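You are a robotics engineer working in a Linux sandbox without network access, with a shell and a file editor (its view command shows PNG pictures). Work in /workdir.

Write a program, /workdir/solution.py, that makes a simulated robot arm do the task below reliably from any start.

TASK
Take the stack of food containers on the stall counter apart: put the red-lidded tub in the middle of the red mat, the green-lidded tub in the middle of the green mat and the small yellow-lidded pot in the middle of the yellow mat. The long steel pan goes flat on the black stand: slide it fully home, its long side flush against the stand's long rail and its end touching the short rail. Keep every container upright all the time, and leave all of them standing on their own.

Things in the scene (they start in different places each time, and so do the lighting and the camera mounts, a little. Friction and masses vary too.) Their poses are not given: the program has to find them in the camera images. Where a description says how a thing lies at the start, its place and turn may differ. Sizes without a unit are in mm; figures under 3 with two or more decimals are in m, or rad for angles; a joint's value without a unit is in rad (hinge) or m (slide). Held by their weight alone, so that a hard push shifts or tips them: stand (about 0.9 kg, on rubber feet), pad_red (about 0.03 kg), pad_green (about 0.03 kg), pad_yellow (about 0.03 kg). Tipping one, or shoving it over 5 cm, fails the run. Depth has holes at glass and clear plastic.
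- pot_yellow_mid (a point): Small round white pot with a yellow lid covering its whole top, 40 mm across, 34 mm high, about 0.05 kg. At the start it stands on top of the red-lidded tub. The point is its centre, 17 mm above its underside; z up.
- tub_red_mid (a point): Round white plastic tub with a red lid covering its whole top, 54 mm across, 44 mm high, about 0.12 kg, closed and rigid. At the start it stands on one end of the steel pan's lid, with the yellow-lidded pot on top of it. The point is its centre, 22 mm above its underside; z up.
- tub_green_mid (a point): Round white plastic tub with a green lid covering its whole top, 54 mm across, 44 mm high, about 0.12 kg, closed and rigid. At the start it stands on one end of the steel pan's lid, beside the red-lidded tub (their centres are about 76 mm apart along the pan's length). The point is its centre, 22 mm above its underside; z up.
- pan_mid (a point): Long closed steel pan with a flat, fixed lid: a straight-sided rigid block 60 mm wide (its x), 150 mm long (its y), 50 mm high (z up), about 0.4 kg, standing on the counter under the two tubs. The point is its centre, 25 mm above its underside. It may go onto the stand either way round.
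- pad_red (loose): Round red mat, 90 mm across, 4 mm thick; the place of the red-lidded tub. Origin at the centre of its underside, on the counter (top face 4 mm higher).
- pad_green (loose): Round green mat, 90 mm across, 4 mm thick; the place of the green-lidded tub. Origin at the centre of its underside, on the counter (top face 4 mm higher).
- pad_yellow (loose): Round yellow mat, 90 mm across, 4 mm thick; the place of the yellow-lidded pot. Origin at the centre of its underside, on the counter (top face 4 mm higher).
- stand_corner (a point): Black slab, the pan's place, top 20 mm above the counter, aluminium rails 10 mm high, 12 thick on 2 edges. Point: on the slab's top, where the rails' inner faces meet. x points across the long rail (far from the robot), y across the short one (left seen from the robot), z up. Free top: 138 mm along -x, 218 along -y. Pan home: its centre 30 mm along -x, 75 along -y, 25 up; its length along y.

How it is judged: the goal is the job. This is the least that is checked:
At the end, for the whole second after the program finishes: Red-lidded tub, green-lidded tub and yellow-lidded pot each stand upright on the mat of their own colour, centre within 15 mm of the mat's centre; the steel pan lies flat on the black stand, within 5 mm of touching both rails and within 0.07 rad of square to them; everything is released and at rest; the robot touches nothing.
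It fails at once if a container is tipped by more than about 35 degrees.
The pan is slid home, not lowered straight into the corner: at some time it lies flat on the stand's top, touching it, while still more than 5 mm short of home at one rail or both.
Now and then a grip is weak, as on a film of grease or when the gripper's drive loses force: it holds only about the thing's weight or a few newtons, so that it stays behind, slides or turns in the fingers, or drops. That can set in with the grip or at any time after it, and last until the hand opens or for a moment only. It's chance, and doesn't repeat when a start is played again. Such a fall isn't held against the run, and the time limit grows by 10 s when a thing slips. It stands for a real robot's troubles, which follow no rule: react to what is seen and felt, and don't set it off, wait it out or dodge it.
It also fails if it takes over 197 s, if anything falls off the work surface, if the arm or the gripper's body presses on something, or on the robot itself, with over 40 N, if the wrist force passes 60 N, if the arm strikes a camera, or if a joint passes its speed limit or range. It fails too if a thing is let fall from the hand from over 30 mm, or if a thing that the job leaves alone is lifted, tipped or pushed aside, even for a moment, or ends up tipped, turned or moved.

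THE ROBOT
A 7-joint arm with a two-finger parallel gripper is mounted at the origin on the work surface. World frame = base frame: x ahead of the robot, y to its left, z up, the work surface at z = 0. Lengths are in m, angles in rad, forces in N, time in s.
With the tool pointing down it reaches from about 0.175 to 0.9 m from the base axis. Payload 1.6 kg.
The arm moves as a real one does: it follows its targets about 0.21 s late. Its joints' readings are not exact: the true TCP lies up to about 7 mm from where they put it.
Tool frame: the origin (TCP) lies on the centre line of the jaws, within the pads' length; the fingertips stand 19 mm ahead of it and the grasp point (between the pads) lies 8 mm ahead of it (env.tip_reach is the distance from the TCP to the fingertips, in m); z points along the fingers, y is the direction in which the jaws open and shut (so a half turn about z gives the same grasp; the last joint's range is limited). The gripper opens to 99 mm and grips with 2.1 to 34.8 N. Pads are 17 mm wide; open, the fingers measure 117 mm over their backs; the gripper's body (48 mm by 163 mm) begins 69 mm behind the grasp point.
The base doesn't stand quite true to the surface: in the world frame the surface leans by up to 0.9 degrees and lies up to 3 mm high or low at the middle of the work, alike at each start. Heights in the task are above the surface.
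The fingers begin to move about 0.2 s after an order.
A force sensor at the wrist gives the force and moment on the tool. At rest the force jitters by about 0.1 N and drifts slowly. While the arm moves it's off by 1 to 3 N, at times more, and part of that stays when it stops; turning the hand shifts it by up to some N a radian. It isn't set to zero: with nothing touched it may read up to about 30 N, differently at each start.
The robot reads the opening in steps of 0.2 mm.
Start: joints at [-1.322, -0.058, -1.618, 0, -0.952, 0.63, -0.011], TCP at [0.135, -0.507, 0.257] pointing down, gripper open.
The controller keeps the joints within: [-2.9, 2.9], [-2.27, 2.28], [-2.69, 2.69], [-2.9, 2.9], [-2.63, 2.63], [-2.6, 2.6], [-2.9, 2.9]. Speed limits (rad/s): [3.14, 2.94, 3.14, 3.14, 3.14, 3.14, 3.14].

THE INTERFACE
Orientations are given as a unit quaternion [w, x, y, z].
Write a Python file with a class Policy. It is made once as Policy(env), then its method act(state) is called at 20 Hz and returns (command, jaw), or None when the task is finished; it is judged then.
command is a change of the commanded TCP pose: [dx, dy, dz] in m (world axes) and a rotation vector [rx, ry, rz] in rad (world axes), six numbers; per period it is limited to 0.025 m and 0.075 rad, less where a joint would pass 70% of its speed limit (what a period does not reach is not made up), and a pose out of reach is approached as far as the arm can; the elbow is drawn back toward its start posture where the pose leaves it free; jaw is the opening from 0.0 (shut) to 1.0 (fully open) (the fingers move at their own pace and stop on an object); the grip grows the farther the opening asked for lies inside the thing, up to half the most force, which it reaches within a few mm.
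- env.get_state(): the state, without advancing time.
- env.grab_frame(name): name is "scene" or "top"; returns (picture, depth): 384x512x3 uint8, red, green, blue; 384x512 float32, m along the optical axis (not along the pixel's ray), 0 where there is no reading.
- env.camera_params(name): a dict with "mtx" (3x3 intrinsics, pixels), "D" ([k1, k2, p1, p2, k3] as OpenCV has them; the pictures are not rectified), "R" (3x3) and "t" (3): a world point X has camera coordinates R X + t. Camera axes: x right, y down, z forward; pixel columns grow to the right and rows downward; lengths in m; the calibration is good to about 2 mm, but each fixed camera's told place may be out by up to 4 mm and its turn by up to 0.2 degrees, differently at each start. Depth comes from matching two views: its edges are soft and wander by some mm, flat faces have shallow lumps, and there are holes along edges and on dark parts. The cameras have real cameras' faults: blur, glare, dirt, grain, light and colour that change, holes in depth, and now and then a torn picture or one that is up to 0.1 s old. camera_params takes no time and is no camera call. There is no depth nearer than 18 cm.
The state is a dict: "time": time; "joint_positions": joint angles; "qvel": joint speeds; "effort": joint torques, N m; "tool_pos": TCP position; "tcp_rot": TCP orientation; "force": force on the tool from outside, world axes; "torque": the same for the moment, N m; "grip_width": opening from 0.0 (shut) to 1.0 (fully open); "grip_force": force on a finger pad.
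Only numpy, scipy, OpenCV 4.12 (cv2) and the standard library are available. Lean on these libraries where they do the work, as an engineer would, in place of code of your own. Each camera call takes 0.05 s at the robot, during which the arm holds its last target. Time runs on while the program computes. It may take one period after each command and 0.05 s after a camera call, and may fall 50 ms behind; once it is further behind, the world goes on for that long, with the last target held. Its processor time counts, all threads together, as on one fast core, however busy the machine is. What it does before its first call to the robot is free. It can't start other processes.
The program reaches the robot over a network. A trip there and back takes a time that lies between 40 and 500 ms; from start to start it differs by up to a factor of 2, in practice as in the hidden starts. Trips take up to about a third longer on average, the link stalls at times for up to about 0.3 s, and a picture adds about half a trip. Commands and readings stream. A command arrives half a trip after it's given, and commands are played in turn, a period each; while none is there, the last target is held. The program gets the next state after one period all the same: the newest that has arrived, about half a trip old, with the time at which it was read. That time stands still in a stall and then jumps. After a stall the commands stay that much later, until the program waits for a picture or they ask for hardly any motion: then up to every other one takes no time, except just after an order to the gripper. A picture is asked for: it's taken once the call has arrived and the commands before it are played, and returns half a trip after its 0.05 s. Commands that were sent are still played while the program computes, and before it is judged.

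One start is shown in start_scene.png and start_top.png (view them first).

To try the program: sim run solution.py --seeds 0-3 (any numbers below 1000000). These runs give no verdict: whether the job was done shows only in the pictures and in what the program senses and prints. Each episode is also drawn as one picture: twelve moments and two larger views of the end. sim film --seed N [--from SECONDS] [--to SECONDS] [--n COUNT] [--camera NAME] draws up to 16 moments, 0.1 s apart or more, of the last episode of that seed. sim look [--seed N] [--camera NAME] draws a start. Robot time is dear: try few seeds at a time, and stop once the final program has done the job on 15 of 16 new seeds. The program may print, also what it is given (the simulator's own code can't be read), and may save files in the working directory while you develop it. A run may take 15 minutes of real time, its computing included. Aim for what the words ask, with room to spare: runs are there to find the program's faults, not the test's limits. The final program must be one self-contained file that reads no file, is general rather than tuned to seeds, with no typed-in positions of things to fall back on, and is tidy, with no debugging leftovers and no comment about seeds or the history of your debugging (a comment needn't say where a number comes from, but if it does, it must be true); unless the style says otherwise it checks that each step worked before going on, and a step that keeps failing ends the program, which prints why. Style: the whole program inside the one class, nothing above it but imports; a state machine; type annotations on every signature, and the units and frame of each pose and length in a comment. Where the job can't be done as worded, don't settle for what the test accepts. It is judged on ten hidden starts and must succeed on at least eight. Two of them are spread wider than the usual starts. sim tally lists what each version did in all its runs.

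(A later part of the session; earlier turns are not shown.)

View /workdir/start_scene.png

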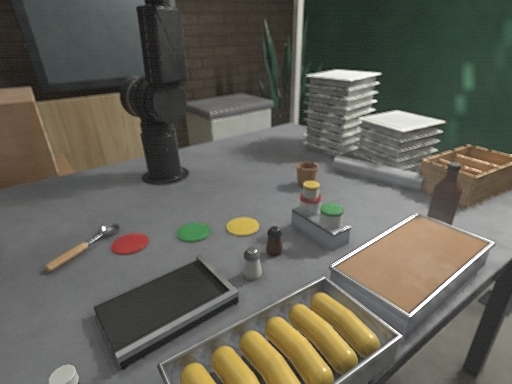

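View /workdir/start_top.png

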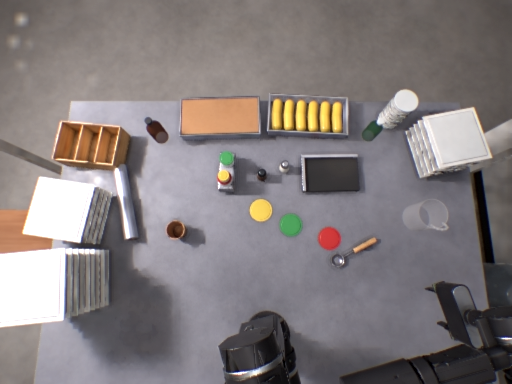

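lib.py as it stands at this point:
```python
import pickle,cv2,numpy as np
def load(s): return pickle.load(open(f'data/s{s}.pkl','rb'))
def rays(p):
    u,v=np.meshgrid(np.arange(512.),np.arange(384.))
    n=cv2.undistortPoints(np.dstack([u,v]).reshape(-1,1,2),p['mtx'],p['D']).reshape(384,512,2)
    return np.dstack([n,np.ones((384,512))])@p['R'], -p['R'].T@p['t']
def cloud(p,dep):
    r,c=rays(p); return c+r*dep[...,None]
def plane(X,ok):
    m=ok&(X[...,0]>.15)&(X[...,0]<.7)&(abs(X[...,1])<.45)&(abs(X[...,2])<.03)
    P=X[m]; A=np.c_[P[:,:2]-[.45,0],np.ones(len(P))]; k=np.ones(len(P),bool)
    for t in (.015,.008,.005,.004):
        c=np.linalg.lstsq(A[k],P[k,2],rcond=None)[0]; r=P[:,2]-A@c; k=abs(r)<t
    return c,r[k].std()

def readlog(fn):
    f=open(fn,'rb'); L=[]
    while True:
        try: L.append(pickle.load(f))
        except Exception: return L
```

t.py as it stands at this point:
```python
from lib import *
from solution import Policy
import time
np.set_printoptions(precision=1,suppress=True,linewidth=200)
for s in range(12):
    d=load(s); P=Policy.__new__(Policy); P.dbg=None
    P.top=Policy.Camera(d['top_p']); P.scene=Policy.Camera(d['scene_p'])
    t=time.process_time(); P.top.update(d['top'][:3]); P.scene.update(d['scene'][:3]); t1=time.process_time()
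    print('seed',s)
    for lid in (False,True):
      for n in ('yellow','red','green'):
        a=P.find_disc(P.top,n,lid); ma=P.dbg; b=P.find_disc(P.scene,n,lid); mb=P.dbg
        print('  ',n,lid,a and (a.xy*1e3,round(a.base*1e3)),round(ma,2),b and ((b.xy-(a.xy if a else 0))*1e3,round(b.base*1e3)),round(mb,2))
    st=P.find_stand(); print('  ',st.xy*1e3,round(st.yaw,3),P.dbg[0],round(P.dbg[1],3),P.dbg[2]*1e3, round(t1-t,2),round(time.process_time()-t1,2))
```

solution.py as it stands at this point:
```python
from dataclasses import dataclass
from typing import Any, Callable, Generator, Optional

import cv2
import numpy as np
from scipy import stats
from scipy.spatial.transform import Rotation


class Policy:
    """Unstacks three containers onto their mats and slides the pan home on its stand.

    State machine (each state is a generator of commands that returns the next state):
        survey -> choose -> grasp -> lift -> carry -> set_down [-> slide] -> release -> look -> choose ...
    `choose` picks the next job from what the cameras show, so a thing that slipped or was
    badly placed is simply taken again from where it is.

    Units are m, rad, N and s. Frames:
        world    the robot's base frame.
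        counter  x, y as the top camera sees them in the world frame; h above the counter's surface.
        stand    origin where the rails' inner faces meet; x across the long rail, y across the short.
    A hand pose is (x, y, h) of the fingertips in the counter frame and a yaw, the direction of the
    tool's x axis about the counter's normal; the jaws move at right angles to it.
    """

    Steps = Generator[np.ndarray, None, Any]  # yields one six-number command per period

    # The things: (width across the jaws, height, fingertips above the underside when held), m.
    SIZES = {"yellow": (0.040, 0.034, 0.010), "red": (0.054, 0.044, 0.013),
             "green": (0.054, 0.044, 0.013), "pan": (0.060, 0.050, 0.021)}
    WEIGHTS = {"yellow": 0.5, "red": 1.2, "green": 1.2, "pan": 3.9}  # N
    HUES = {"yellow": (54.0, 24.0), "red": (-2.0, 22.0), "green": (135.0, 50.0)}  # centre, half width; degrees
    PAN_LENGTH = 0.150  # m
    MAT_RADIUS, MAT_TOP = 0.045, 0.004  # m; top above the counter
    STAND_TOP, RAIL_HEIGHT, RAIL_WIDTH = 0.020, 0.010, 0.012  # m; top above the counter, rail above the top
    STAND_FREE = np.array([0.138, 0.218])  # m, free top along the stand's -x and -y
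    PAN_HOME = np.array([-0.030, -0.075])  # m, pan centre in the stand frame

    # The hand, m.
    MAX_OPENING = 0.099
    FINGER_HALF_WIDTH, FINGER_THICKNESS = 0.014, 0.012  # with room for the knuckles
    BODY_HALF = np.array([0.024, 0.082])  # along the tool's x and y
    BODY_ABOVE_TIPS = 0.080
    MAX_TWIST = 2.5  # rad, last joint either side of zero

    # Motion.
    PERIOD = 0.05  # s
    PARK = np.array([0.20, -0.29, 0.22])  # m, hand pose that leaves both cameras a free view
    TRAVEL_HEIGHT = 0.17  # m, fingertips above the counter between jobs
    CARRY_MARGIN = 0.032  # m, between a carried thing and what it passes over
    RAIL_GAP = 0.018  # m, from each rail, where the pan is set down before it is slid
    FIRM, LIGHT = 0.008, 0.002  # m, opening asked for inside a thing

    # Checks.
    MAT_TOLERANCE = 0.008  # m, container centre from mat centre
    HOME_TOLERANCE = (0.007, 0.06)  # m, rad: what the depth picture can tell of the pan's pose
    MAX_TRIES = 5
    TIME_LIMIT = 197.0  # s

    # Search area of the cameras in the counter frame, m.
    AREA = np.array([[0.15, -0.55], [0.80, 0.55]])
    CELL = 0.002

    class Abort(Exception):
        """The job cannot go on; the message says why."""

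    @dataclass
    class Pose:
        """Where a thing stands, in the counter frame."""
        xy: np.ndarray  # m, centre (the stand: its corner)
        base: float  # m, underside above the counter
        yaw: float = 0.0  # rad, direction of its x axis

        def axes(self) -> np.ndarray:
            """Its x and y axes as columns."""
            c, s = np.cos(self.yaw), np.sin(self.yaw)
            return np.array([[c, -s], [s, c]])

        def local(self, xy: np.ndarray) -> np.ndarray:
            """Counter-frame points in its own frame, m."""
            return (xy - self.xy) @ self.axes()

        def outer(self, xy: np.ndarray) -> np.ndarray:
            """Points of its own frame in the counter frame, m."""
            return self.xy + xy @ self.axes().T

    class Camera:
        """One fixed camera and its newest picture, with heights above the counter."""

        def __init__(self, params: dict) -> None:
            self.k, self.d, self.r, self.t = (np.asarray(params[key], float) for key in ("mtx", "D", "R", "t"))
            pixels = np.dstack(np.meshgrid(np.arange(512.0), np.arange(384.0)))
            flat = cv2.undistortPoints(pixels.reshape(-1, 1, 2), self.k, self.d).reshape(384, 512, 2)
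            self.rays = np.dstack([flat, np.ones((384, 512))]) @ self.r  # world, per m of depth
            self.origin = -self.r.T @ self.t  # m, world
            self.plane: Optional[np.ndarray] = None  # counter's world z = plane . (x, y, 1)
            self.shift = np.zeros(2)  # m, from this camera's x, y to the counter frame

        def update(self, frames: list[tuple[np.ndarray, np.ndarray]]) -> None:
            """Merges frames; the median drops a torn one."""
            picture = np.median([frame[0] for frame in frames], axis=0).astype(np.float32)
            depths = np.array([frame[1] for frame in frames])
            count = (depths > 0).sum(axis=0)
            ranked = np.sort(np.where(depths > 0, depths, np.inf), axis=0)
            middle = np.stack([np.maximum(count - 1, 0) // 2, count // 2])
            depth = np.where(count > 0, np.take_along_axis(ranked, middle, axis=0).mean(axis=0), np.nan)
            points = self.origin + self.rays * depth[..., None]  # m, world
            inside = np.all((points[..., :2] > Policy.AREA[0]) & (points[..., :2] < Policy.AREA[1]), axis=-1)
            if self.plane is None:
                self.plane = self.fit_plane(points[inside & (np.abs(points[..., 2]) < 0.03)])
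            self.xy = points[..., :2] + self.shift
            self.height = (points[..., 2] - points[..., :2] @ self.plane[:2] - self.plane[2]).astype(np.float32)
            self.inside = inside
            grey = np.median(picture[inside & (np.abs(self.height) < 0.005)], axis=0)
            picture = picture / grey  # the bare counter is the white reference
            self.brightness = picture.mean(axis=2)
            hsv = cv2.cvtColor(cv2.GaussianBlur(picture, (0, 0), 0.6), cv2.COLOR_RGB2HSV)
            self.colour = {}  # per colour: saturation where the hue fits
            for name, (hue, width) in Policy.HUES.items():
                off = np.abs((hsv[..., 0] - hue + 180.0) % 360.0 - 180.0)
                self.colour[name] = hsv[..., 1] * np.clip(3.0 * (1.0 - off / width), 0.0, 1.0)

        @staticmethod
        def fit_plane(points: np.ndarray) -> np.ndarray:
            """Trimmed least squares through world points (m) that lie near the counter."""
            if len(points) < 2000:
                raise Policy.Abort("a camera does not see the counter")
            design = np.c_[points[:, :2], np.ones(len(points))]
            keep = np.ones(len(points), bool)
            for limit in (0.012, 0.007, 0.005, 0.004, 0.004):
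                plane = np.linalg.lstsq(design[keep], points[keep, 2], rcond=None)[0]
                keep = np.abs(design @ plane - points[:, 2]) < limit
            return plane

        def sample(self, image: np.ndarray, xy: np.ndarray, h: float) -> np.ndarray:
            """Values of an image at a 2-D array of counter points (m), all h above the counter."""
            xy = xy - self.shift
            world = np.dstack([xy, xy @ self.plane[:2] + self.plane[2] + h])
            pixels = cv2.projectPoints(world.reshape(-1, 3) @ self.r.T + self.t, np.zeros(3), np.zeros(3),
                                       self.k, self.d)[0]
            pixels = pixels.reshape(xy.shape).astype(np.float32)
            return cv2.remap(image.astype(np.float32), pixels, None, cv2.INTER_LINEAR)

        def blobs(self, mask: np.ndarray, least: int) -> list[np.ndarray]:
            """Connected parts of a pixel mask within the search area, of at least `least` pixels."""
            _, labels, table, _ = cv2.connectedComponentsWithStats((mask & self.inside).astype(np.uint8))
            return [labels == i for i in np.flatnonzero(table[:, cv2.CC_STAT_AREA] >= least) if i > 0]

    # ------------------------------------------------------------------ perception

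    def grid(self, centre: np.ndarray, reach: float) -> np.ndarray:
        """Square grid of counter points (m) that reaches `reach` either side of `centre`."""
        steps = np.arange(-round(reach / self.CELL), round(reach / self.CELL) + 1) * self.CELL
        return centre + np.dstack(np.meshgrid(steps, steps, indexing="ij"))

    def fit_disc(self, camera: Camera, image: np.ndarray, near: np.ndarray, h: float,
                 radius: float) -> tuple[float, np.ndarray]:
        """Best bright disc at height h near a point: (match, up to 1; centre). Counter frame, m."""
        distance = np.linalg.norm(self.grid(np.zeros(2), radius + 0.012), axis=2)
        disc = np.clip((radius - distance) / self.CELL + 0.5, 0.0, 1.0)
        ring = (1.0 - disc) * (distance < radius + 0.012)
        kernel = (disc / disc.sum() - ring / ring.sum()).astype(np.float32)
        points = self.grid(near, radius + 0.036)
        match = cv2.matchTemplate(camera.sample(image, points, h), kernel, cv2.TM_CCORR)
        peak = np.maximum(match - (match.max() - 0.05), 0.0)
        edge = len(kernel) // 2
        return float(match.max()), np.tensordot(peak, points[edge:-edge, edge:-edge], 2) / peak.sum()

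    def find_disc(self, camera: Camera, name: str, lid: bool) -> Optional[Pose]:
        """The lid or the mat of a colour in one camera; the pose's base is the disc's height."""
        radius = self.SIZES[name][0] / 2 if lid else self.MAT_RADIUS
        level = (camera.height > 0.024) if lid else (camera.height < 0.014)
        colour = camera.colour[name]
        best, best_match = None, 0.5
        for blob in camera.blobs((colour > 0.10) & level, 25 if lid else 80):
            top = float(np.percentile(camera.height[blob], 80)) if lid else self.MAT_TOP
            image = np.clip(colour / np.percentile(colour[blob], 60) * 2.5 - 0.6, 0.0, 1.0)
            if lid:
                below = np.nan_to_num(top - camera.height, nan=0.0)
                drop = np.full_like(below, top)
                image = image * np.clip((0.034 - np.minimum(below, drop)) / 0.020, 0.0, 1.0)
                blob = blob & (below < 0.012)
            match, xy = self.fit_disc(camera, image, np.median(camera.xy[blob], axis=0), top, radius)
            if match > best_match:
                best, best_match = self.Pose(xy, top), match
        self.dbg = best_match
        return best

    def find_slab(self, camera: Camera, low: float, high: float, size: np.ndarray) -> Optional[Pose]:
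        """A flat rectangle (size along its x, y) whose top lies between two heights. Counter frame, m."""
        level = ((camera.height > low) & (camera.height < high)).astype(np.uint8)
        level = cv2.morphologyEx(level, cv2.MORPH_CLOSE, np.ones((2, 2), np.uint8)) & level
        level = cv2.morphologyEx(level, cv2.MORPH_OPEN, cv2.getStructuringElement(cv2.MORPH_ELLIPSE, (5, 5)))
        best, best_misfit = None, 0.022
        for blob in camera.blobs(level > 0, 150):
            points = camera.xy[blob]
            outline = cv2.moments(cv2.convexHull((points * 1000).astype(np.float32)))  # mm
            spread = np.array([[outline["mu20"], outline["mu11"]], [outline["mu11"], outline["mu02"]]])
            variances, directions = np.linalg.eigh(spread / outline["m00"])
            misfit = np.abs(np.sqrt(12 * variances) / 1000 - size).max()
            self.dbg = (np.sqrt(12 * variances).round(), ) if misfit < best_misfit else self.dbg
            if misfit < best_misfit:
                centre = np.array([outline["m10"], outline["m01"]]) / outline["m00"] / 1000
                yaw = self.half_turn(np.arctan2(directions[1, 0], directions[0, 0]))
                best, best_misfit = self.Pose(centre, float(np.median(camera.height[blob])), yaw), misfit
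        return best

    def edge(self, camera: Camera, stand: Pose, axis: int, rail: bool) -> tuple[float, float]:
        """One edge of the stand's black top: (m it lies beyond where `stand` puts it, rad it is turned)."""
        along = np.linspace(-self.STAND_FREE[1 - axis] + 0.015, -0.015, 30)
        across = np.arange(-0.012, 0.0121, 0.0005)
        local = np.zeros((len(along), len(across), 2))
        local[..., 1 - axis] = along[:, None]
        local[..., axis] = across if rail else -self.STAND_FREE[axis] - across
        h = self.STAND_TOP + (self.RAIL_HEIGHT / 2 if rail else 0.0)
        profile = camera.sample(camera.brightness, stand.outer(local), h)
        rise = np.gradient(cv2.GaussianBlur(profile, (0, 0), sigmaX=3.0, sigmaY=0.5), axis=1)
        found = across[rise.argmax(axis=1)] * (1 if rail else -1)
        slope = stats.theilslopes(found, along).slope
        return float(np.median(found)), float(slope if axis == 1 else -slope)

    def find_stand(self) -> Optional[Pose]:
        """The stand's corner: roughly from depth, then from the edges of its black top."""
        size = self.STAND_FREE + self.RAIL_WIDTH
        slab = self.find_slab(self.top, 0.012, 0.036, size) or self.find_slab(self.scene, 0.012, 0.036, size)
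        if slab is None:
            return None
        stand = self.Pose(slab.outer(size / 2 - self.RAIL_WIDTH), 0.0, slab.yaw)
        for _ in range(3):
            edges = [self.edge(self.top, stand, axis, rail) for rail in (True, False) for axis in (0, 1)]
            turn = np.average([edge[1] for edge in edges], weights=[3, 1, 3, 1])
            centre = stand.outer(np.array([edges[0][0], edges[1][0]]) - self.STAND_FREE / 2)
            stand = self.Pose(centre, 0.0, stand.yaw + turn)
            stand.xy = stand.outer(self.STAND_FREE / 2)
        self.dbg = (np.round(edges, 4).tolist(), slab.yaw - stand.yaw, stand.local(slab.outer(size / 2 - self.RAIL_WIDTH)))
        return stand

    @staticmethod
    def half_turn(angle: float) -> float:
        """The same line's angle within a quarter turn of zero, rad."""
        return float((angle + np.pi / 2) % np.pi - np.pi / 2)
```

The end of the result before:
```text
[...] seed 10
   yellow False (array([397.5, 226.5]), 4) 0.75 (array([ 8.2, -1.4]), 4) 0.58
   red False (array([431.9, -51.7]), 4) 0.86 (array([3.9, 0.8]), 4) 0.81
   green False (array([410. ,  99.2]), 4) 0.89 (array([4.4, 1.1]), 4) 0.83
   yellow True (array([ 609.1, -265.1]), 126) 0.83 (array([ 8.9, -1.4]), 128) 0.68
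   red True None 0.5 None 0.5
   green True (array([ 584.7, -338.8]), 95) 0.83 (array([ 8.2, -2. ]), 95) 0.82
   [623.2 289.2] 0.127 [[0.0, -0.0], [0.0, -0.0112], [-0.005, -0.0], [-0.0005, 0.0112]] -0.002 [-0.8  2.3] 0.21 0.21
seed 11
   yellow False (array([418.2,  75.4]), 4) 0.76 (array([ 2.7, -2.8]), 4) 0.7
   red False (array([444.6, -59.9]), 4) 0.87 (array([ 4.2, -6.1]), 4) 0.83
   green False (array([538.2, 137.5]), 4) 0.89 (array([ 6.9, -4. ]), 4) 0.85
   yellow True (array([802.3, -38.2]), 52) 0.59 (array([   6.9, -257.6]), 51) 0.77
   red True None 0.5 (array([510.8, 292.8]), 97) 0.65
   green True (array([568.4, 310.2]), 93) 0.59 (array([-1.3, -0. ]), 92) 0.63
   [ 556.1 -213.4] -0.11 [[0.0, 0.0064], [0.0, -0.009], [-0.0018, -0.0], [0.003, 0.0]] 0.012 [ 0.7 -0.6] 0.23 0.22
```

```bash
cd /workdir; python3 - <<'E'
s=open('solution.py').read()
head=s[:s.index("    # ------------------------------------------------------------------ perception")]
head=head.replace("[0.80, 0.55]","[0.85, 0.55]")
head=head.replace('''    @dataclass
''','''    class Retry(Exception):
        """A step did not work; the message says why. The hand backs off and looks again."""

    @dataclass
''')
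head=head.replace('''to the counter frame
''','''to the counter frame
            self.clutter = np.full((384, 512), np.nan)  # m, height of the things that are left alone
''')
head=head.replace("            self.shift = np.zeros(2)  # m, from this camera's x, y to the counter frame\n","")
head=head.replace("points[..., :2] + self.shift","points[..., :2]").replace("            xy = xy - self.shift\n","")
head=head.replace("self.inside = inside\n","self.searched = inside & ~(np.abs(self.height - self.clutter) < 0.015)\n").replace("mask & self.inside","mask & self.searched")
body='''    def __init__(self, env: Any) -> None:
        self.env = env
        self.top, self.scene = (self.Camera(env.camera_params(name)) for name in ("top", "scene"))
        self.states: dict[str, Callable[[], Policy.Steps]] = {
            "survey": self.survey, "choose": self.choose, "grasp": self.grasp, "lift": self.lift,
            "carry": self.carry, "set_down": self.set_down, "slide": self.slide, "release": self.release,
            "look": self.look}
        self.machine = self.run()
        self.state: dict = {}
        self.jaw = 1.0
        self.plane = np.zeros(3)  # counter's world z (m) = plane . (x, y, 1)
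        self.hand = np.zeros(4)  # commanded hand pose
        self.target = (np.zeros(3), Rotation.identity())  # commanded TCP pose, world frame, m
        self.neutral = 0.0  # rad, hand yaw less the arm's bearing when the last joint is at zero
        self.offset = np.zeros(2)  # m, where the top camera sees the hand less where the joints put it
        self.offset_cov = np.eye(2) * 0.004 ** 2  # m^2
        self.things: dict[str, Optional[Policy.Pose]] = {}
        self.mats: dict[str, Policy.Pose] = {}
        self.stand: Optional[Policy.Pose] = None
        self.obstacles = np.zeros((0, 3))  # m, points (x, y, h) in the counter frame
        self.tries = dict.fromkeys(self.SIZES, 0)
        self.job = ""  # the thing in hand, or about to be
        self.goal: Optional[Policy.Pose] = None  # where it is to be set down
        self.pick_yaw = self.place_yaw = 0.0  # rad, hand yaws of the job
        self.held_width: Optional[float] = None  # m, opening on the thing; None with an empty hand
        self.just_placed = False
        self.felt_home = False  # the pan has been felt to touch both rails

    # ------------------------------------------------------------------ state machine

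    def act(self, state: dict) -> Optional[tuple[np.ndarray, float]]:
        self.state = state
        command = next(self.machine, None)
        return None if command is None else (command, self.jaw)

    def run(self) -> Steps:
        name = "survey"
        while name != "done":
            try:
                name = yield from self.states[name]()
            except self.Retry as trouble:
                print(f"{self.state['time']:.1f} s, {name} ({self.job}): {trouble}")
                name = "release"
            except self.Abort as trouble:
                print(f"Stopped in state {name}: {trouble}")
                return
        print(f"Done after {self.state['time']:.1f} s")

    def survey(self) -> Steps:
        """Finds the counter, the mats, the stand and the stack; the arm has not moved yet."""
        for _ in range(self.MAX_TRIES):
            self.take_pictures()
            mats = {name: self.find_mat(name) for name in self.HUES}
            self.stand = self.find_stand()
            self.things = {name: self.find_container(name, self.SIZES["pan"][1]) for name in ("yellow", "green")}
            seen = {"stand": self.stand, **self.things, **{f"{name} mat": mat for name, mat in mats.items()}}
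            missing = [name for name, pose in seen.items() if pose is None]
            if not missing:
                break
            yield from self.wait(0.3)
        else:
            raise self.Abort(f"cannot find: {', '.join(missing)}")
        self.mats = mats
        stack = (self.things["yellow"].xy + self.things["green"].xy) / 2
        for camera in (self.top, self.scene):
            apart = np.linalg.norm(camera.xy - stack, axis=2) > 0.7 * self.PAN_LENGTH
            camera.clutter = np.where(apart & (camera.height > 0.038), camera.height, np.nan)
        self.plane = (self.top.plane + self.scene.plane) / 2
        self.adopt_reading()
        self.neutral = self.hand[3] - np.arctan2(self.hand[1], self.hand[0]) + self.state["joint_positions"][6]
        return "choose"

    def look(self) -> Steps:
        """Parks the hand and finds the things again."""
        bearing = np.arctan2(self.PARK[1], self.PARK[0]) + self.neutral
        yaw = np.clip(self.hand[3], bearing - self.MAX_TWIST, bearing + self.MAX_TWIST)
        yield from self.move(np.r_[self.PARK, yaw], 0.45)
        yield from self.wait(0.2)
        for _ in range(self.MAX_TRIES):
            self.take_pictures()
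            self.things = {name: self.find_container(name, 0.0) for name in self.HUES}
            self.things["pan"] = self.find_pan()
            needed = self.next_job()
            if needed is None or self.things[needed] is not None:
                break
            yield from self.wait(0.3)
        else:
            raise self.Abort(f"cannot find the {needed} container standing upright")
        if self.job == "pan" or needed == "pan":
            self.stand = self.find_stand(self.stand) or self.stand
        if self.just_placed and self.job != "pan":
            self.learn_offset()
        self.just_placed = False
        return "choose"

    def next_job(self) -> Optional[str]:
        """The first thing, from the top of the stack down, that is not seen in its place."""
        for name in self.HUES:
            pose = self.things.get(name)
            allowed = self.MAT_TOLERANCE * (1.0 if self.tries[name] < 3 else 1.5)
            if pose is None or pose.base > 0.015 or np.linalg.norm(pose.xy - self.mats[name].xy) > allowed:
                return name
        pan = self.things["pan"]
        if pan is None or not self.felt_home:
            return "pan"
        off = np.abs(self.stand.local(pan.xy) - self.PAN_HOME).max()
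        turn = abs(self.half_turn(pan.yaw - self.stand.yaw))
        self.dbg = (self.stand.local(pan.xy) - self.PAN_HOME, turn)
        return None if off < self.HOME_TOLERANCE[0] and turn < self.HOME_TOLERANCE[1] else "pan"

    def choose(self) -> Steps:
        """Plans the next job and brings the open hand above the thing."""
        job = self.next_job()
        if job is None:
            return "done"
        self.job = job
        self.tries[job] += 1
        if self.tries[job] > self.MAX_TRIES:
            raise self.Abort(f"the {job} container is still not in its place after {self.MAX_TRIES} tries")
        thing = self.things[job]
        if job == "pan":
            self.felt_home = False
            self.goal = self.Pose(self.stand.outer(self.PAN_HOME - self.RAIL_GAP), self.STAND_TOP, self.stand.yaw)
        else:
            self.goal = self.Pose(self.mats[job].xy, self.MAT_TOP)
        opening = self.plan_grip(thing)
        self.jaw = opening / self.MAX_OPENING
        yield from self.move(np.r_[thing.xy - self.offset, self.TRAVEL_HEIGHT, self.pick_yaw], 0.45)
        return "grasp"

    def grasp(self) -> Steps:
        """Comes down around the thing and shuts the jaws on it."""
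        width, height, depth = self.SIZES[self.job]
        base = self.things[self.job].base
        yield from self.move_to_height(base + height + 0.015, 0.2)
        yield from self.settle()
        yield from self.move_to_height(base + depth, 0.07)
        yield from self.settle()
        for opening in np.arange(self.jaw * self.MAX_OPENING, width - self.FIRM, -0.003):
            self.jaw = opening / self.MAX_OPENING
            yield np.zeros(6)
        self.jaw = (width - self.FIRM) / self.MAX_OPENING
        yield from self.wait_for(lambda: self.state["grip_force"] > 12.0, 1.8)
        yield from self.wait(0.15)
        if self.state["grip_force"] < 8.0:
            raise self.Retry(f"the grip is only {self.state['grip_force']:.1f} N")
        if abs(self.opening() - width) > 0.004:
            raise self.Retry(f"the jaws stopped at {self.opening() * 1000:.0f} mm")
        self.held_width = self.opening()
        return "lift"

    def lift(self) -> Steps:
        """Lifts the thing clear of everything on its way."""
        thing = self.things[self.job]
        width, _, depth = self.SIZES[self.job]
        reach = (self.PAN_LENGTH if self.job == "pan" else width) / 2 + 0.045
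        points = self.obstacles_around(thing)
        way = self.goal.xy - thing.xy
        share = np.clip((points[:, :2] - thing.xy) @ way / max(way @ way, 1e-9), 0.0, 1.0)
        aside = np.linalg.norm(points[:, :2] - thing.xy - share[:, None] * way, axis=1)
        tallest = points[aside < reach, 2].max(initial=max(thing.base, self.goal.base))
        yield from self.move_to_height(tallest + self.CARRY_MARGIN + depth, 0.10)
        yield from self.settle()
        return "carry"

    def carry(self) -> Steps:
        """Takes the thing to just above its place."""
        yield from self.move(np.r_[self.goal.xy - self.offset, self.hand[2], self.place_yaw], 0.25)
        yield from self.wait(0.1)
        yield from self.move_to_height(self.goal.base + self.SIZES[self.job][2] + 0.028, 0.15)
        yield from self.settle()
        return "set_down"

    def set_down(self) -> Steps:
        """Lowers the thing until it is felt to stand."""
        self.jaw = (self.held_width - self.LIGHT) / self.MAX_OPENING
        down = np.array([0.0, 0.0, -1.0])
        free = yield from self.mean_force()
        firm = self.WEIGHTS[self.job] + 1.5  # N
        touched = yield from self.feel(down, 0.023, 0.020, 0.012, free, firm + 1.5)
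        if not touched:
            touched = yield from self.feel(down, 0.018, 0.005, 0.002, free, firm)
        if not touched:
            raise self.Retry("nothing felt under it")
        if self.job == "pan":
            return "slide"
        self.just_placed = True
        return "release"

    def slide(self) -> Steps:
        """Slides the pan along the stand's top: to the long rail, to the short one, and snug to the long one."""
        for axis, way in ((0, self.RAIL_GAP + 0.014), (1, self.RAIL_GAP + 0.018), (0, 0.008)):
            free = yield from self.mean_force()
            if not (yield from self.feel(np.r_[self.stand.axes()[:, axis], 0.0], way, 0.006, 0.003, free, 6.0)):
                raise self.Retry(f"the {('long', 'short')[axis]} rail was not felt")
        self.felt_home = True
        return "release"

    def release(self) -> Steps:
        """Lets go and rises straight up."""
        self.held_width = None
        opening = self.SIZES[self.job][0] + 0.024
        self.jaw = opening / self.MAX_OPENING
        if not (yield from self.wait_for(lambda: self.opening() > opening - 0.006, 3.0)):
            raise self.Abort("the jaws do not open")
        yield from self.move_to_height(max(self.hand[2], self.TRAVEL_HEIGHT), 0.2)
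        return "look"

    # ------------------------------------------------------------------ planning

    def obstacles_around(self, thing: Pose) -> np.ndarray:
        """Obstacle points (m, counter frame) without those of the thing of the job, which stands at `thing`."""
        local = thing.local(self.obstacles[:, :2])
        half = self.SIZES[self.job][0] / 2 + 0.012
        if self.job == "pan":
            own = np.all(np.abs(local) < [half, self.PAN_LENGTH / 2 + 0.012], axis=1)
        else:
            own = np.linalg.norm(local, axis=1) < half
        return self.obstacles[~own]

    def clearance(self, points: np.ndarray, place: Pose, yaw: float, opening: float) -> float:
        """Least distance (m) from obstacle points to the hand when it is down around the thing at `place`."""
        tips = place.base + self.SIZES[self.job][2]
        points = points[(points[:, 2] > tips - 0.006) & (np.linalg.norm(points[:, :2] - place.xy, axis=1) < 0.15)]
        local = np.abs(self.Pose(place.xy, 0.0, yaw).local(points[:, :2]))
        half = np.array([self.FINGER_HALF_WIDTH, self.FINGER_THICKNESS / 2])
        finger = np.linalg.norm(np.maximum(np.abs(local - [0.0, opening / 2 + half[1]]) - half, 0.0), axis=1)
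        below = tips + self.BODY_ABOVE_TIPS - points[:, 2]
        body = np.linalg.norm(np.maximum(np.c_[local - self.BODY_HALF, below], 0.0), axis=1)
        return float(np.minimum(finger, body).min(initial=1.0))

    def plan_grip(self, thing: Pose) -> float:
        """Sets the yaws for taking and placing: room for the hand first, then little turning.

        Returns the opening to come down with, m.
        """
        width = self.SIZES[self.job][0]
        points = self.obstacles_around(thing)
        opening = min(width + 0.040, self.MAX_OPENING)
        options = []
        for place, gap in ((thing, opening), (self.goal, width + 0.024)):
            bearing = np.arctan2(place.xy[1], place.xy[0]) + self.neutral
            if self.job == "pan":
                yaws = bearing + self.half_turn(place.yaw + np.pi / 2 - bearing) + np.pi * np.arange(-1, 2)
            else:
                yaws = np.radians(np.arange(-400, 400, 10))
            yaws = yaws[np.abs(yaws - bearing) < self.MAX_TWIST]
            room = np.array([self.clearance(points, place, yaw, gap) for yaw in yaws])
            options.append((yaws, 150.0 * np.maximum(0.030 - room, 0.0) + 0.1 * np.abs(yaws - bearing)))
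        (picks, pick_cost), (places, place_cost) = options
        cost = ((pick_cost + 0.1 * np.abs(picks - self.hand[3]))[:, None] + place_cost
                + 0.5 * np.abs(picks[:, None] - places))
        i, j = np.unravel_index(cost.argmin(), cost.shape)
        self.pick_yaw, self.place_yaw = float(picks[i]), float(places[j])
        while opening > width + 0.020 and self.clearance(points, thing, self.pick_yaw, opening) < (opening - width) / 2:
            opening -= 0.002
        self.dbg = (self.clearance(points, thing, self.pick_yaw, opening), self.clearance(points, self.goal, self.place_yaw, width + 0.024), opening)
        return opening

    def learn_offset(self) -> None:
        """Kalman update of the camera-to-arm offset from where the last container came to stand.

        The jaws centre a container across them; along the pads it keeps the error it was taken with.
        """
        seen = self.things[self.job]
        if seen is None or np.linalg.norm(seen.xy - self.goal.xy) > 0.022:
            return
        taken, placed = (np.array([np.cos(yaw), np.sin(yaw)]) for yaw in (self.pick_yaw, self.place_yaw))
        model = np.eye(2) - np.outer(placed, taken)
        self.offset_cov = self.offset_cov + np.eye(2) * 0.0015 ** 2
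        gain = self.offset_cov @ model.T @ np.linalg.inv(model @ self.offset_cov @ model.T + np.eye(2) * 0.003 ** 2)
        self.offset = self.offset + gain @ (seen.xy - self.goal.xy)
        self.offset_cov = (np.eye(2) - gain @ model) @ self.offset_cov

    # ------------------------------------------------------------------ motion

    def opening(self) -> float:
        """Measured opening of the jaws, m."""
        return self.state["grip_width"] * self.MAX_OPENING

    def reading(self) -> np.ndarray:
        """Measured position of the fingertips, (x, y, h) in m."""
        rotation = Rotation.from_quat(self.state["tcp_rot"], scalar_first=True)
        x, y, z = self.state["tool_pos"] + rotation.apply([0.0, 0.0, self.env.tip_reach])
        return np.array([x, y, z - self.plane @ [x, y, 1.0]])

    def adopt_reading(self) -> None:
        """Takes the measured pose of the resting arm as the commanded one."""
        rotation = Rotation.from_quat(self.state["tcp_rot"], scalar_first=True)
        self.target = (np.array(self.state["tool_pos"]), rotation)
        axis = rotation.apply([1.0, 0.0, 0.0])
        turn = (np.arctan2(axis[1], axis[0]) - self.hand[3] + np.pi) % (2 * np.pi) - np.pi
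        self.hand = np.r_[self.reading(), self.hand[3] + turn]

    def step(self, hand: np.ndarray) -> np.ndarray:
        """The command that takes the hand to a pose, fingers at right angles to the counter."""
        if self.held_width is not None and self.opening() < self.jaw * self.MAX_OPENING + 0.001 \\
                and self.state["grip_force"] < 0.5:
            raise self.Retry("it slipped out of the hand")
        lean = Rotation.from_rotvec([self.plane[1], -self.plane[0], 0.0])
        rotation = lean * Rotation.from_euler("xz", [np.pi, hand[3]])
        tips = np.r_[hand[:2], self.plane @ [hand[0], hand[1], 1.0] + hand[2]]
        position = tips - rotation.apply([0.0, 0.0, self.env.tip_reach])
        command = np.r_[position - self.target[0], (rotation * self.target[1].inv()).as_rotvec()]
        self.hand, self.target = np.array(hand), (position, rotation)
        return command

    def move(self, goal: np.ndarray, speed: float) -> Steps:
        """Straight move to a hand pose with smooth ends; `speed` is the peak, m/s."""
        start = self.hand.copy()
        distance, turn = np.linalg.norm(goal[:3] - start[:3]), abs(goal[3] - start[3])
        duration = max(1.5 * distance / speed, 1.5 * turn / 1.2, np.sqrt(6.0 * distance / 1.2), self.PERIOD)
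        count = int(np.ceil(duration / self.PERIOD))
        for share in np.arange(1, count + 1) / count:
            yield self.step(start + (goal - start) * share ** 2 * (3.0 - 2.0 * share))

    def move_to_height(self, h: float, speed: float) -> Steps:
        """Vertical move of the fingertips to h above the counter (m) at a peak speed in m/s."""
        yield from self.move(np.r_[self.hand[:2], h, self.hand[3]], speed)

    def wait(self, seconds: float) -> Steps:
        for _ in range(round(seconds / self.PERIOD)):
            yield self.step(self.hand)

    def wait_for(self, condition: Callable[[], bool], seconds: float) -> Steps:
        """Holds still until the condition is met; returns whether it was in time."""
        for _ in range(round(seconds / self.PERIOD)):
            if condition():
                return True
            yield self.step(self.hand)
        return condition()

    def settle(self) -> Steps:
        """Waits until the arm is where it was sent, and makes up what the controller left out."""
        goal = self.hand.copy()
        for _ in range(3):
            if (yield from self.wait_for(lambda: np.linalg.norm(self.reading() - goal[:3]) < 0.0025, 2.5)):
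                return
            self.adopt_reading()
            yield from self.move(goal, 0.05)
        raise self.Abort("the arm does not reach its target")

    def mean_force(self) -> Steps:
        """Returns the wrist force at rest, world frame, N."""
        yield from self.wait(0.2)
        forces = []
        for _ in range(5):
            yield self.step(self.hand)
            forces.append(self.state["force"])
        return np.mean(forces, axis=0)

    def feel(self, direction: np.ndarray, way: float, speed: float, lead: float, free: np.ndarray,
             threshold: float) -> Steps:
        """Moves up to `way` (m) along a direction until the force against it exceeds `free` by `threshold` (N).

        The command never runs more than `lead` (m) ahead of the reading, which bounds the push whatever
        the network's delay. On contact the command returns to where it was felt. Returns whether it was.
        """
        start, origin = self.hand.copy(), self.reading()
        heading = np.r_[direction, 0.0]
        sent = 0.0
        for _ in range(round((3.0 * way / speed + 3.0) / self.PERIOD)):
            reached = (self.reading() - origin) @ direction
            if (free - self.state["force"]) @ direction > threshold:
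                yield self.step(start + heading * reached)
                return True
            if reached > way - 0.002:
                break
            sent = max(sent, min(sent + speed * self.PERIOD, reached + lead, way))
            yield self.step(start + heading * sent)
        return False

    # ------------------------------------------------------------------ perception

    def take_pictures(self) -> None:
        """New pictures from both cameras, and the obstacles the top one shows apart from the arm."""
        self.top.update([self.env.grab_frame("top") for _ in range(3)])
        self.scene.update([self.env.grab_frame("scene")])
        self.state = self.env.get_state()
        top, hand = self.top, self.state["tool_pos"][:2]
        share = np.clip(top.xy @ hand / (hand @ hand), 0.0, 1.0)
        arm = (top.height > self.TRAVEL_HEIGHT) & (np.linalg.norm(top.xy - share[..., None] * hand, axis=2) < 0.16)
        keep = (top.height > 0.010) & (cv2.dilate(arm.astype(np.uint8), np.ones((11, 11), np.uint8)) == 0)
        self.obstacles = np.c_[top.xy[keep], top.height[keep]]

'''
old=s[s.index("    def grid("):]
a=old[:old.index("    def find_disc(")]
rest='''    def coloured_discs(self, camera: Camera, name: str, level: np.ndarray, radius: float,
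                       h: Optional[float]) -> Optional[Pose]:
        """The best disc of a colour among the pixels of `level`; the pose's base is the disc's height.

        With h None the disc is a lid: its height is measured, and what lies well below it is ignored.
        """
        colour = camera.colour[name]
        best, best_match = None, 0.45
        for blob in camera.blobs((colour > 0.10) & level, 20):
            image = np.clip(colour / np.percentile(colour[blob], 60) * 2.5 - 0.6, 0.0, 1.0)
            top = float(np.percentile(camera.height[blob], 75)) if h is None else h
            if h is None:
                below = np.nan_to_num(top - camera.height)
                image *= np.clip((0.032 - below) / 0.020, 0.0, 1.0)
                blob = blob & (below < 0.012)
            match, xy = self.fit_disc(camera, image, np.median(camera.xy[blob], axis=0), top, radius)
            if match > best_match:
                best, best_match = self.Pose(xy, top), match
        self.dbg = best_match
        return best

    def find_mat(self, name: str) -> Optional[Pose]:
        """The mat of a colour, from the top camera or, where that one is dazzled, from the other."""
        for camera, h in ((self.top, self.MAT_TOP), (self.scene, self.MAT_TOP / 2)):
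            mat = self.coloured_discs(camera, name, camera.height < 0.014, self.MAT_RADIUS, h)
            if mat is not None:
                return mat
        return None

    def find_container(self, name: str, lowest: float) -> Optional[Pose]:
        """An upright container, by its lid, that stands at least `lowest` (m) above the counter."""
        width, height, _ = self.SIZES[name]
        for camera in (self.top, self.scene):
            lid = self.coloured_discs(camera, name, camera.height > lowest + height - 0.015, width / 2, None)
            if lid is None:
                continue
            if camera is self.scene:  # the side view names it; the top camera's depth places it
                raised = np.clip((self.top.height - lid.base + 0.024) / 0.016, 0.0, 1.0)
                match, lid.xy = self.fit_disc(self.top, np.nan_to_num(raised), lid.xy, lid.base, width / 2)
                if match < 0.45:
                    continue
            return self.Pose(lid.xy, self.support(lid.base - height, lid.xy))
        return None

    def support(self, measured: float, xy: np.ndarray) -> float:
        """The known level (m above the counter) that a measured underside at xy lies on, if one is near."""
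        on_mat = any(np.linalg.norm(xy - mat.xy) < self.MAT_RADIUS for mat in self.mats.values())
        pan, tub = self.SIZES["pan"][1], self.SIZES["red"][1]
        levels = np.array([self.MAT_TOP if on_mat else 0.0, self.STAND_TOP, pan, pan + tub])
        nearest = levels[np.abs(levels - measured).argmin()]
        return float(nearest if abs(nearest - measured) < 0.009 else measured)

    def find_pan(self) -> Optional[Pose]:
        """The pan with nothing on it, on the counter or on the stand."""
        width, height, _ = self.SIZES["pan"]
        for camera in (self.top, self.scene):
            for base in (self.STAND_TOP, 0.0):
                top = base + height
                pan = self.find_slab(camera, top - 0.012, top + 0.010, np.array([width, self.PAN_LENGTH]))
                if pan is not None:
                    return self.Pose(pan.xy, self.support(pan.base - height, pan.xy), pan.yaw)
        return None

'''
b=old[old.index("    def find_slab("):]
b=b.replace("        level = cv2.morphologyEx(level, cv2.MORPH_CLOSE, np.ones((2, 2), np.uint8)) & level\n","")
b=b.replace("0.0121, 0.0005","0.0121, 0.0002").replace("sigmaX=3.0","sigmaX=8.0")
b=b.replace("def find_stand(self)","def find_stand(self, known: Optional[Pose] = None)")
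b=b.replace('''        if slab is None:
            return None
        stand = self.Pose(slab.outer(size / 2 - self.RAIL_WIDTH), 0.0, slab.yaw)
''','''        if slab is None:
            return None
        stand = self.Pose(slab.outer(size / 2 - self.RAIL_WIDTH), 0.0, slab.yaw)
''')
open('solution.py','w').write(head+body+a+rest+b)
E
cat > hook.py <<'E'


import pickle, os
_Base = Policy
class Policy(_Base):
    dbg = None
    def __init__(s, env):
        s.id = '%d' % int(abs(env.camera_params('top')['t']).sum()*1e6)
        s.f = open('data/run_%s.log' % s.id, 'wb'); s.n = 0; s.cur=''
        print('ID', s.id)
        class E:
            tip_reach = env.tip_reach; camera_params = staticmethod(env.camera_params); get_state = staticmethod(env.get_state)
            def grab_frame(_, n):
                fr = env.grab_frame(n); pickle.dump(('pic', n, fr, env.camera_params(n)), s.f); return fr
        super().__init__(E())
        for k, fn in list(s.states.items()): s.states[k] = s.wrap(k, fn)
    def wrap(s, k, fn):
        def g():
            s.cur = k
            r = yield from fn()
            np.set_printoptions(precision=1, suppress=True)
            t = '%.1f' % s.state['time']
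            if k in ('look', 'survey'):
                print(t, k, ' '.join('%s:%s' % (n[0], 'None' if p is None else '%s@%.0f' % ((p.xy - (s.mats[n].xy if n in s.mats else s.stand.outer(s.PAN_HOME)))*1e3, p.base*1e3) + ('' if n!='pan' else ' yaw %.3f' % s.half_turn(p.yaw-s.stand.yaw))) for n, p in s.things.items()), 'off', s.offset*1e3, 'stand', s.stand.xy*1e3, '%.3f' % s.stand.yaw)
            if k == 'choose' and r != 'done': print(t, 'choose', s.job, 'yaw %.2f %.2f' % (s.pick_yaw, s.place_yaw), 'room', np.array(s.dbg)*1e3)
            if k == 'set_down': print(t, k, 'w %.1f gf %.1f dh %.1f' % (s.opening()*1e3, s.state['grip_force'], 1e3*(s.hand[2]-s.goal.base-s.SIZES[s.job][2])))
            if k == 'slide': print(t, k, (s.stand.local(s.hand[:2]+s.offset)-s.PAN_HOME)*1e3)
            return r
        return g
    def act(s, st):
        r = super().act(st)
        pickle.dump(('st', s.cur, s.job, st, s.hand.copy(), s.reading(), s.jaw), s.f); s.f.flush()
        return r
E
cat > go.sh <<'E'
cd /workdir; cat solution.py hook.py > dev.py; sim run dev.py --seeds $1
E
cat > t.py <<'E'
from lib import *
from solution import Policy
np.set_printoptions(precision=1,suppress=True,linewidth=200)
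for s in range(12):
    d=load(s)
    class E:
        tip_reach=.019;i=0
        def camera_params(_,n): return d[n+'_p']
        def get_state(_): return d['st']
        def grab_frame(e,n): e.i+=1; return d[n][e.i%4]
    P=Policy(E()); P.dbg=None; P.act(d['st'])
    print(s,{n:(p.xy*1e3,p.base) for n,p in P.things.items()},P.stand.xy*1e3,round(P.stand.yaw,3),round(P.pick_yaw,2),round(P.place_yaw,2),np.array(P.dbg)*1e3,P.neutral)
E
python3 t.py
```

```text
0 {'yellow': (array([617.4, 175.7]), 0.094), 'green': (array([659.1, 109.9]), 0.05)} [ 640.5 -125.2] -0.235 3.84 3.84 [1000.    20.5   80. ] 3.1302242204024178
1 {'yellow': (array([ 611.1, -164.7]), 0.094), 'green': (array([ 599.6, -241.7]), 0.05)} [589. 413.] 0.146 2.09 2.09 [34.8 63.5 80. ] 3.1302306943310807
2 {'yellow': (array([ 592.4, -199.7]), 0.094), 'green': (array([ 604.1, -124.2]), 0.05)} [671.4 296.3] -0.04 3.32 3.32 [1000.   30.   80.] 3.1302245276857317
3 {'yellow': (array([ 695.2, -165. ]), 0.094), 'green': (array([ 638.2, -214.6]), 0.05)} [659.3 237.1] 0.117 2.97 2.97 [39.5 32.5 80. ] 3.1302254819548767
4 {'yellow': (array([651.7, 176.5]), 0.094), 'green': (array([575.9, 187.7]), 0.05)} [ 622.2 -144.7] 0.138 2.27 1.92 [38.2 23.2 80. ] 3.1302200418371777
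5 {'yellow': (array([576. , 192.6]), 0.094), 'green': (array([569.4, 266.2]), 0.05)} [ 668.6 -157. ] 0.244 1.57 1.57 [49.3  7.  80. ] 3.1302358143260944
6 {'yellow': (array([679.7, 168.1]), 0.094), 'green': (array([649.7, 240.2]), 0.05)} [ 610.8 -168. ] 0.243 2.97 3.32 [33.   6.8 80. ] 3.1302281379739156
7 {'yellow': (array([ 504.4, -296.5]), 0.094), 'green': (array([ 546.5, -238.1]), 0.05)} [692.5 198.8] -0.023 2.09 1.57 [33.6 23.  80. ] 3.1302383453479954
8 {'yellow': (array([630. , 318.5]), 0.094), 'green': (array([666.6, 253.4]), 0.05)} [ 607.6 -163.2] -0.152 4.36 3.49 [23.6 23.6 80. ] 3.1302206985036913
9 {'yellow': (array([ 599.2, -111.1]), 0.094), 'green': (array([533.5, -73.8]), 0.05)} [651.3 229.7] 0.168 2.97 2.97 [1000.    30.9   80. ] 3.1302125914093555
10 {'yellow': (array([ 609.8, -264.4]), 0.094), 'green': (array([ 584.5, -338.3]), 0.05)} [623.1 289.3] 0.128 1.92 2.97 [28.9 30.4 80. ] 3.1302206071268803
11 {'yellow': (array([487.4, 309.6]), 0.094), 'green': (array([571. , 309.9]), 0.05)} [ 556.  -213.5] -0.109 3.32 3.32 [1000.    72.9   80. ] 3.130242332470115
```

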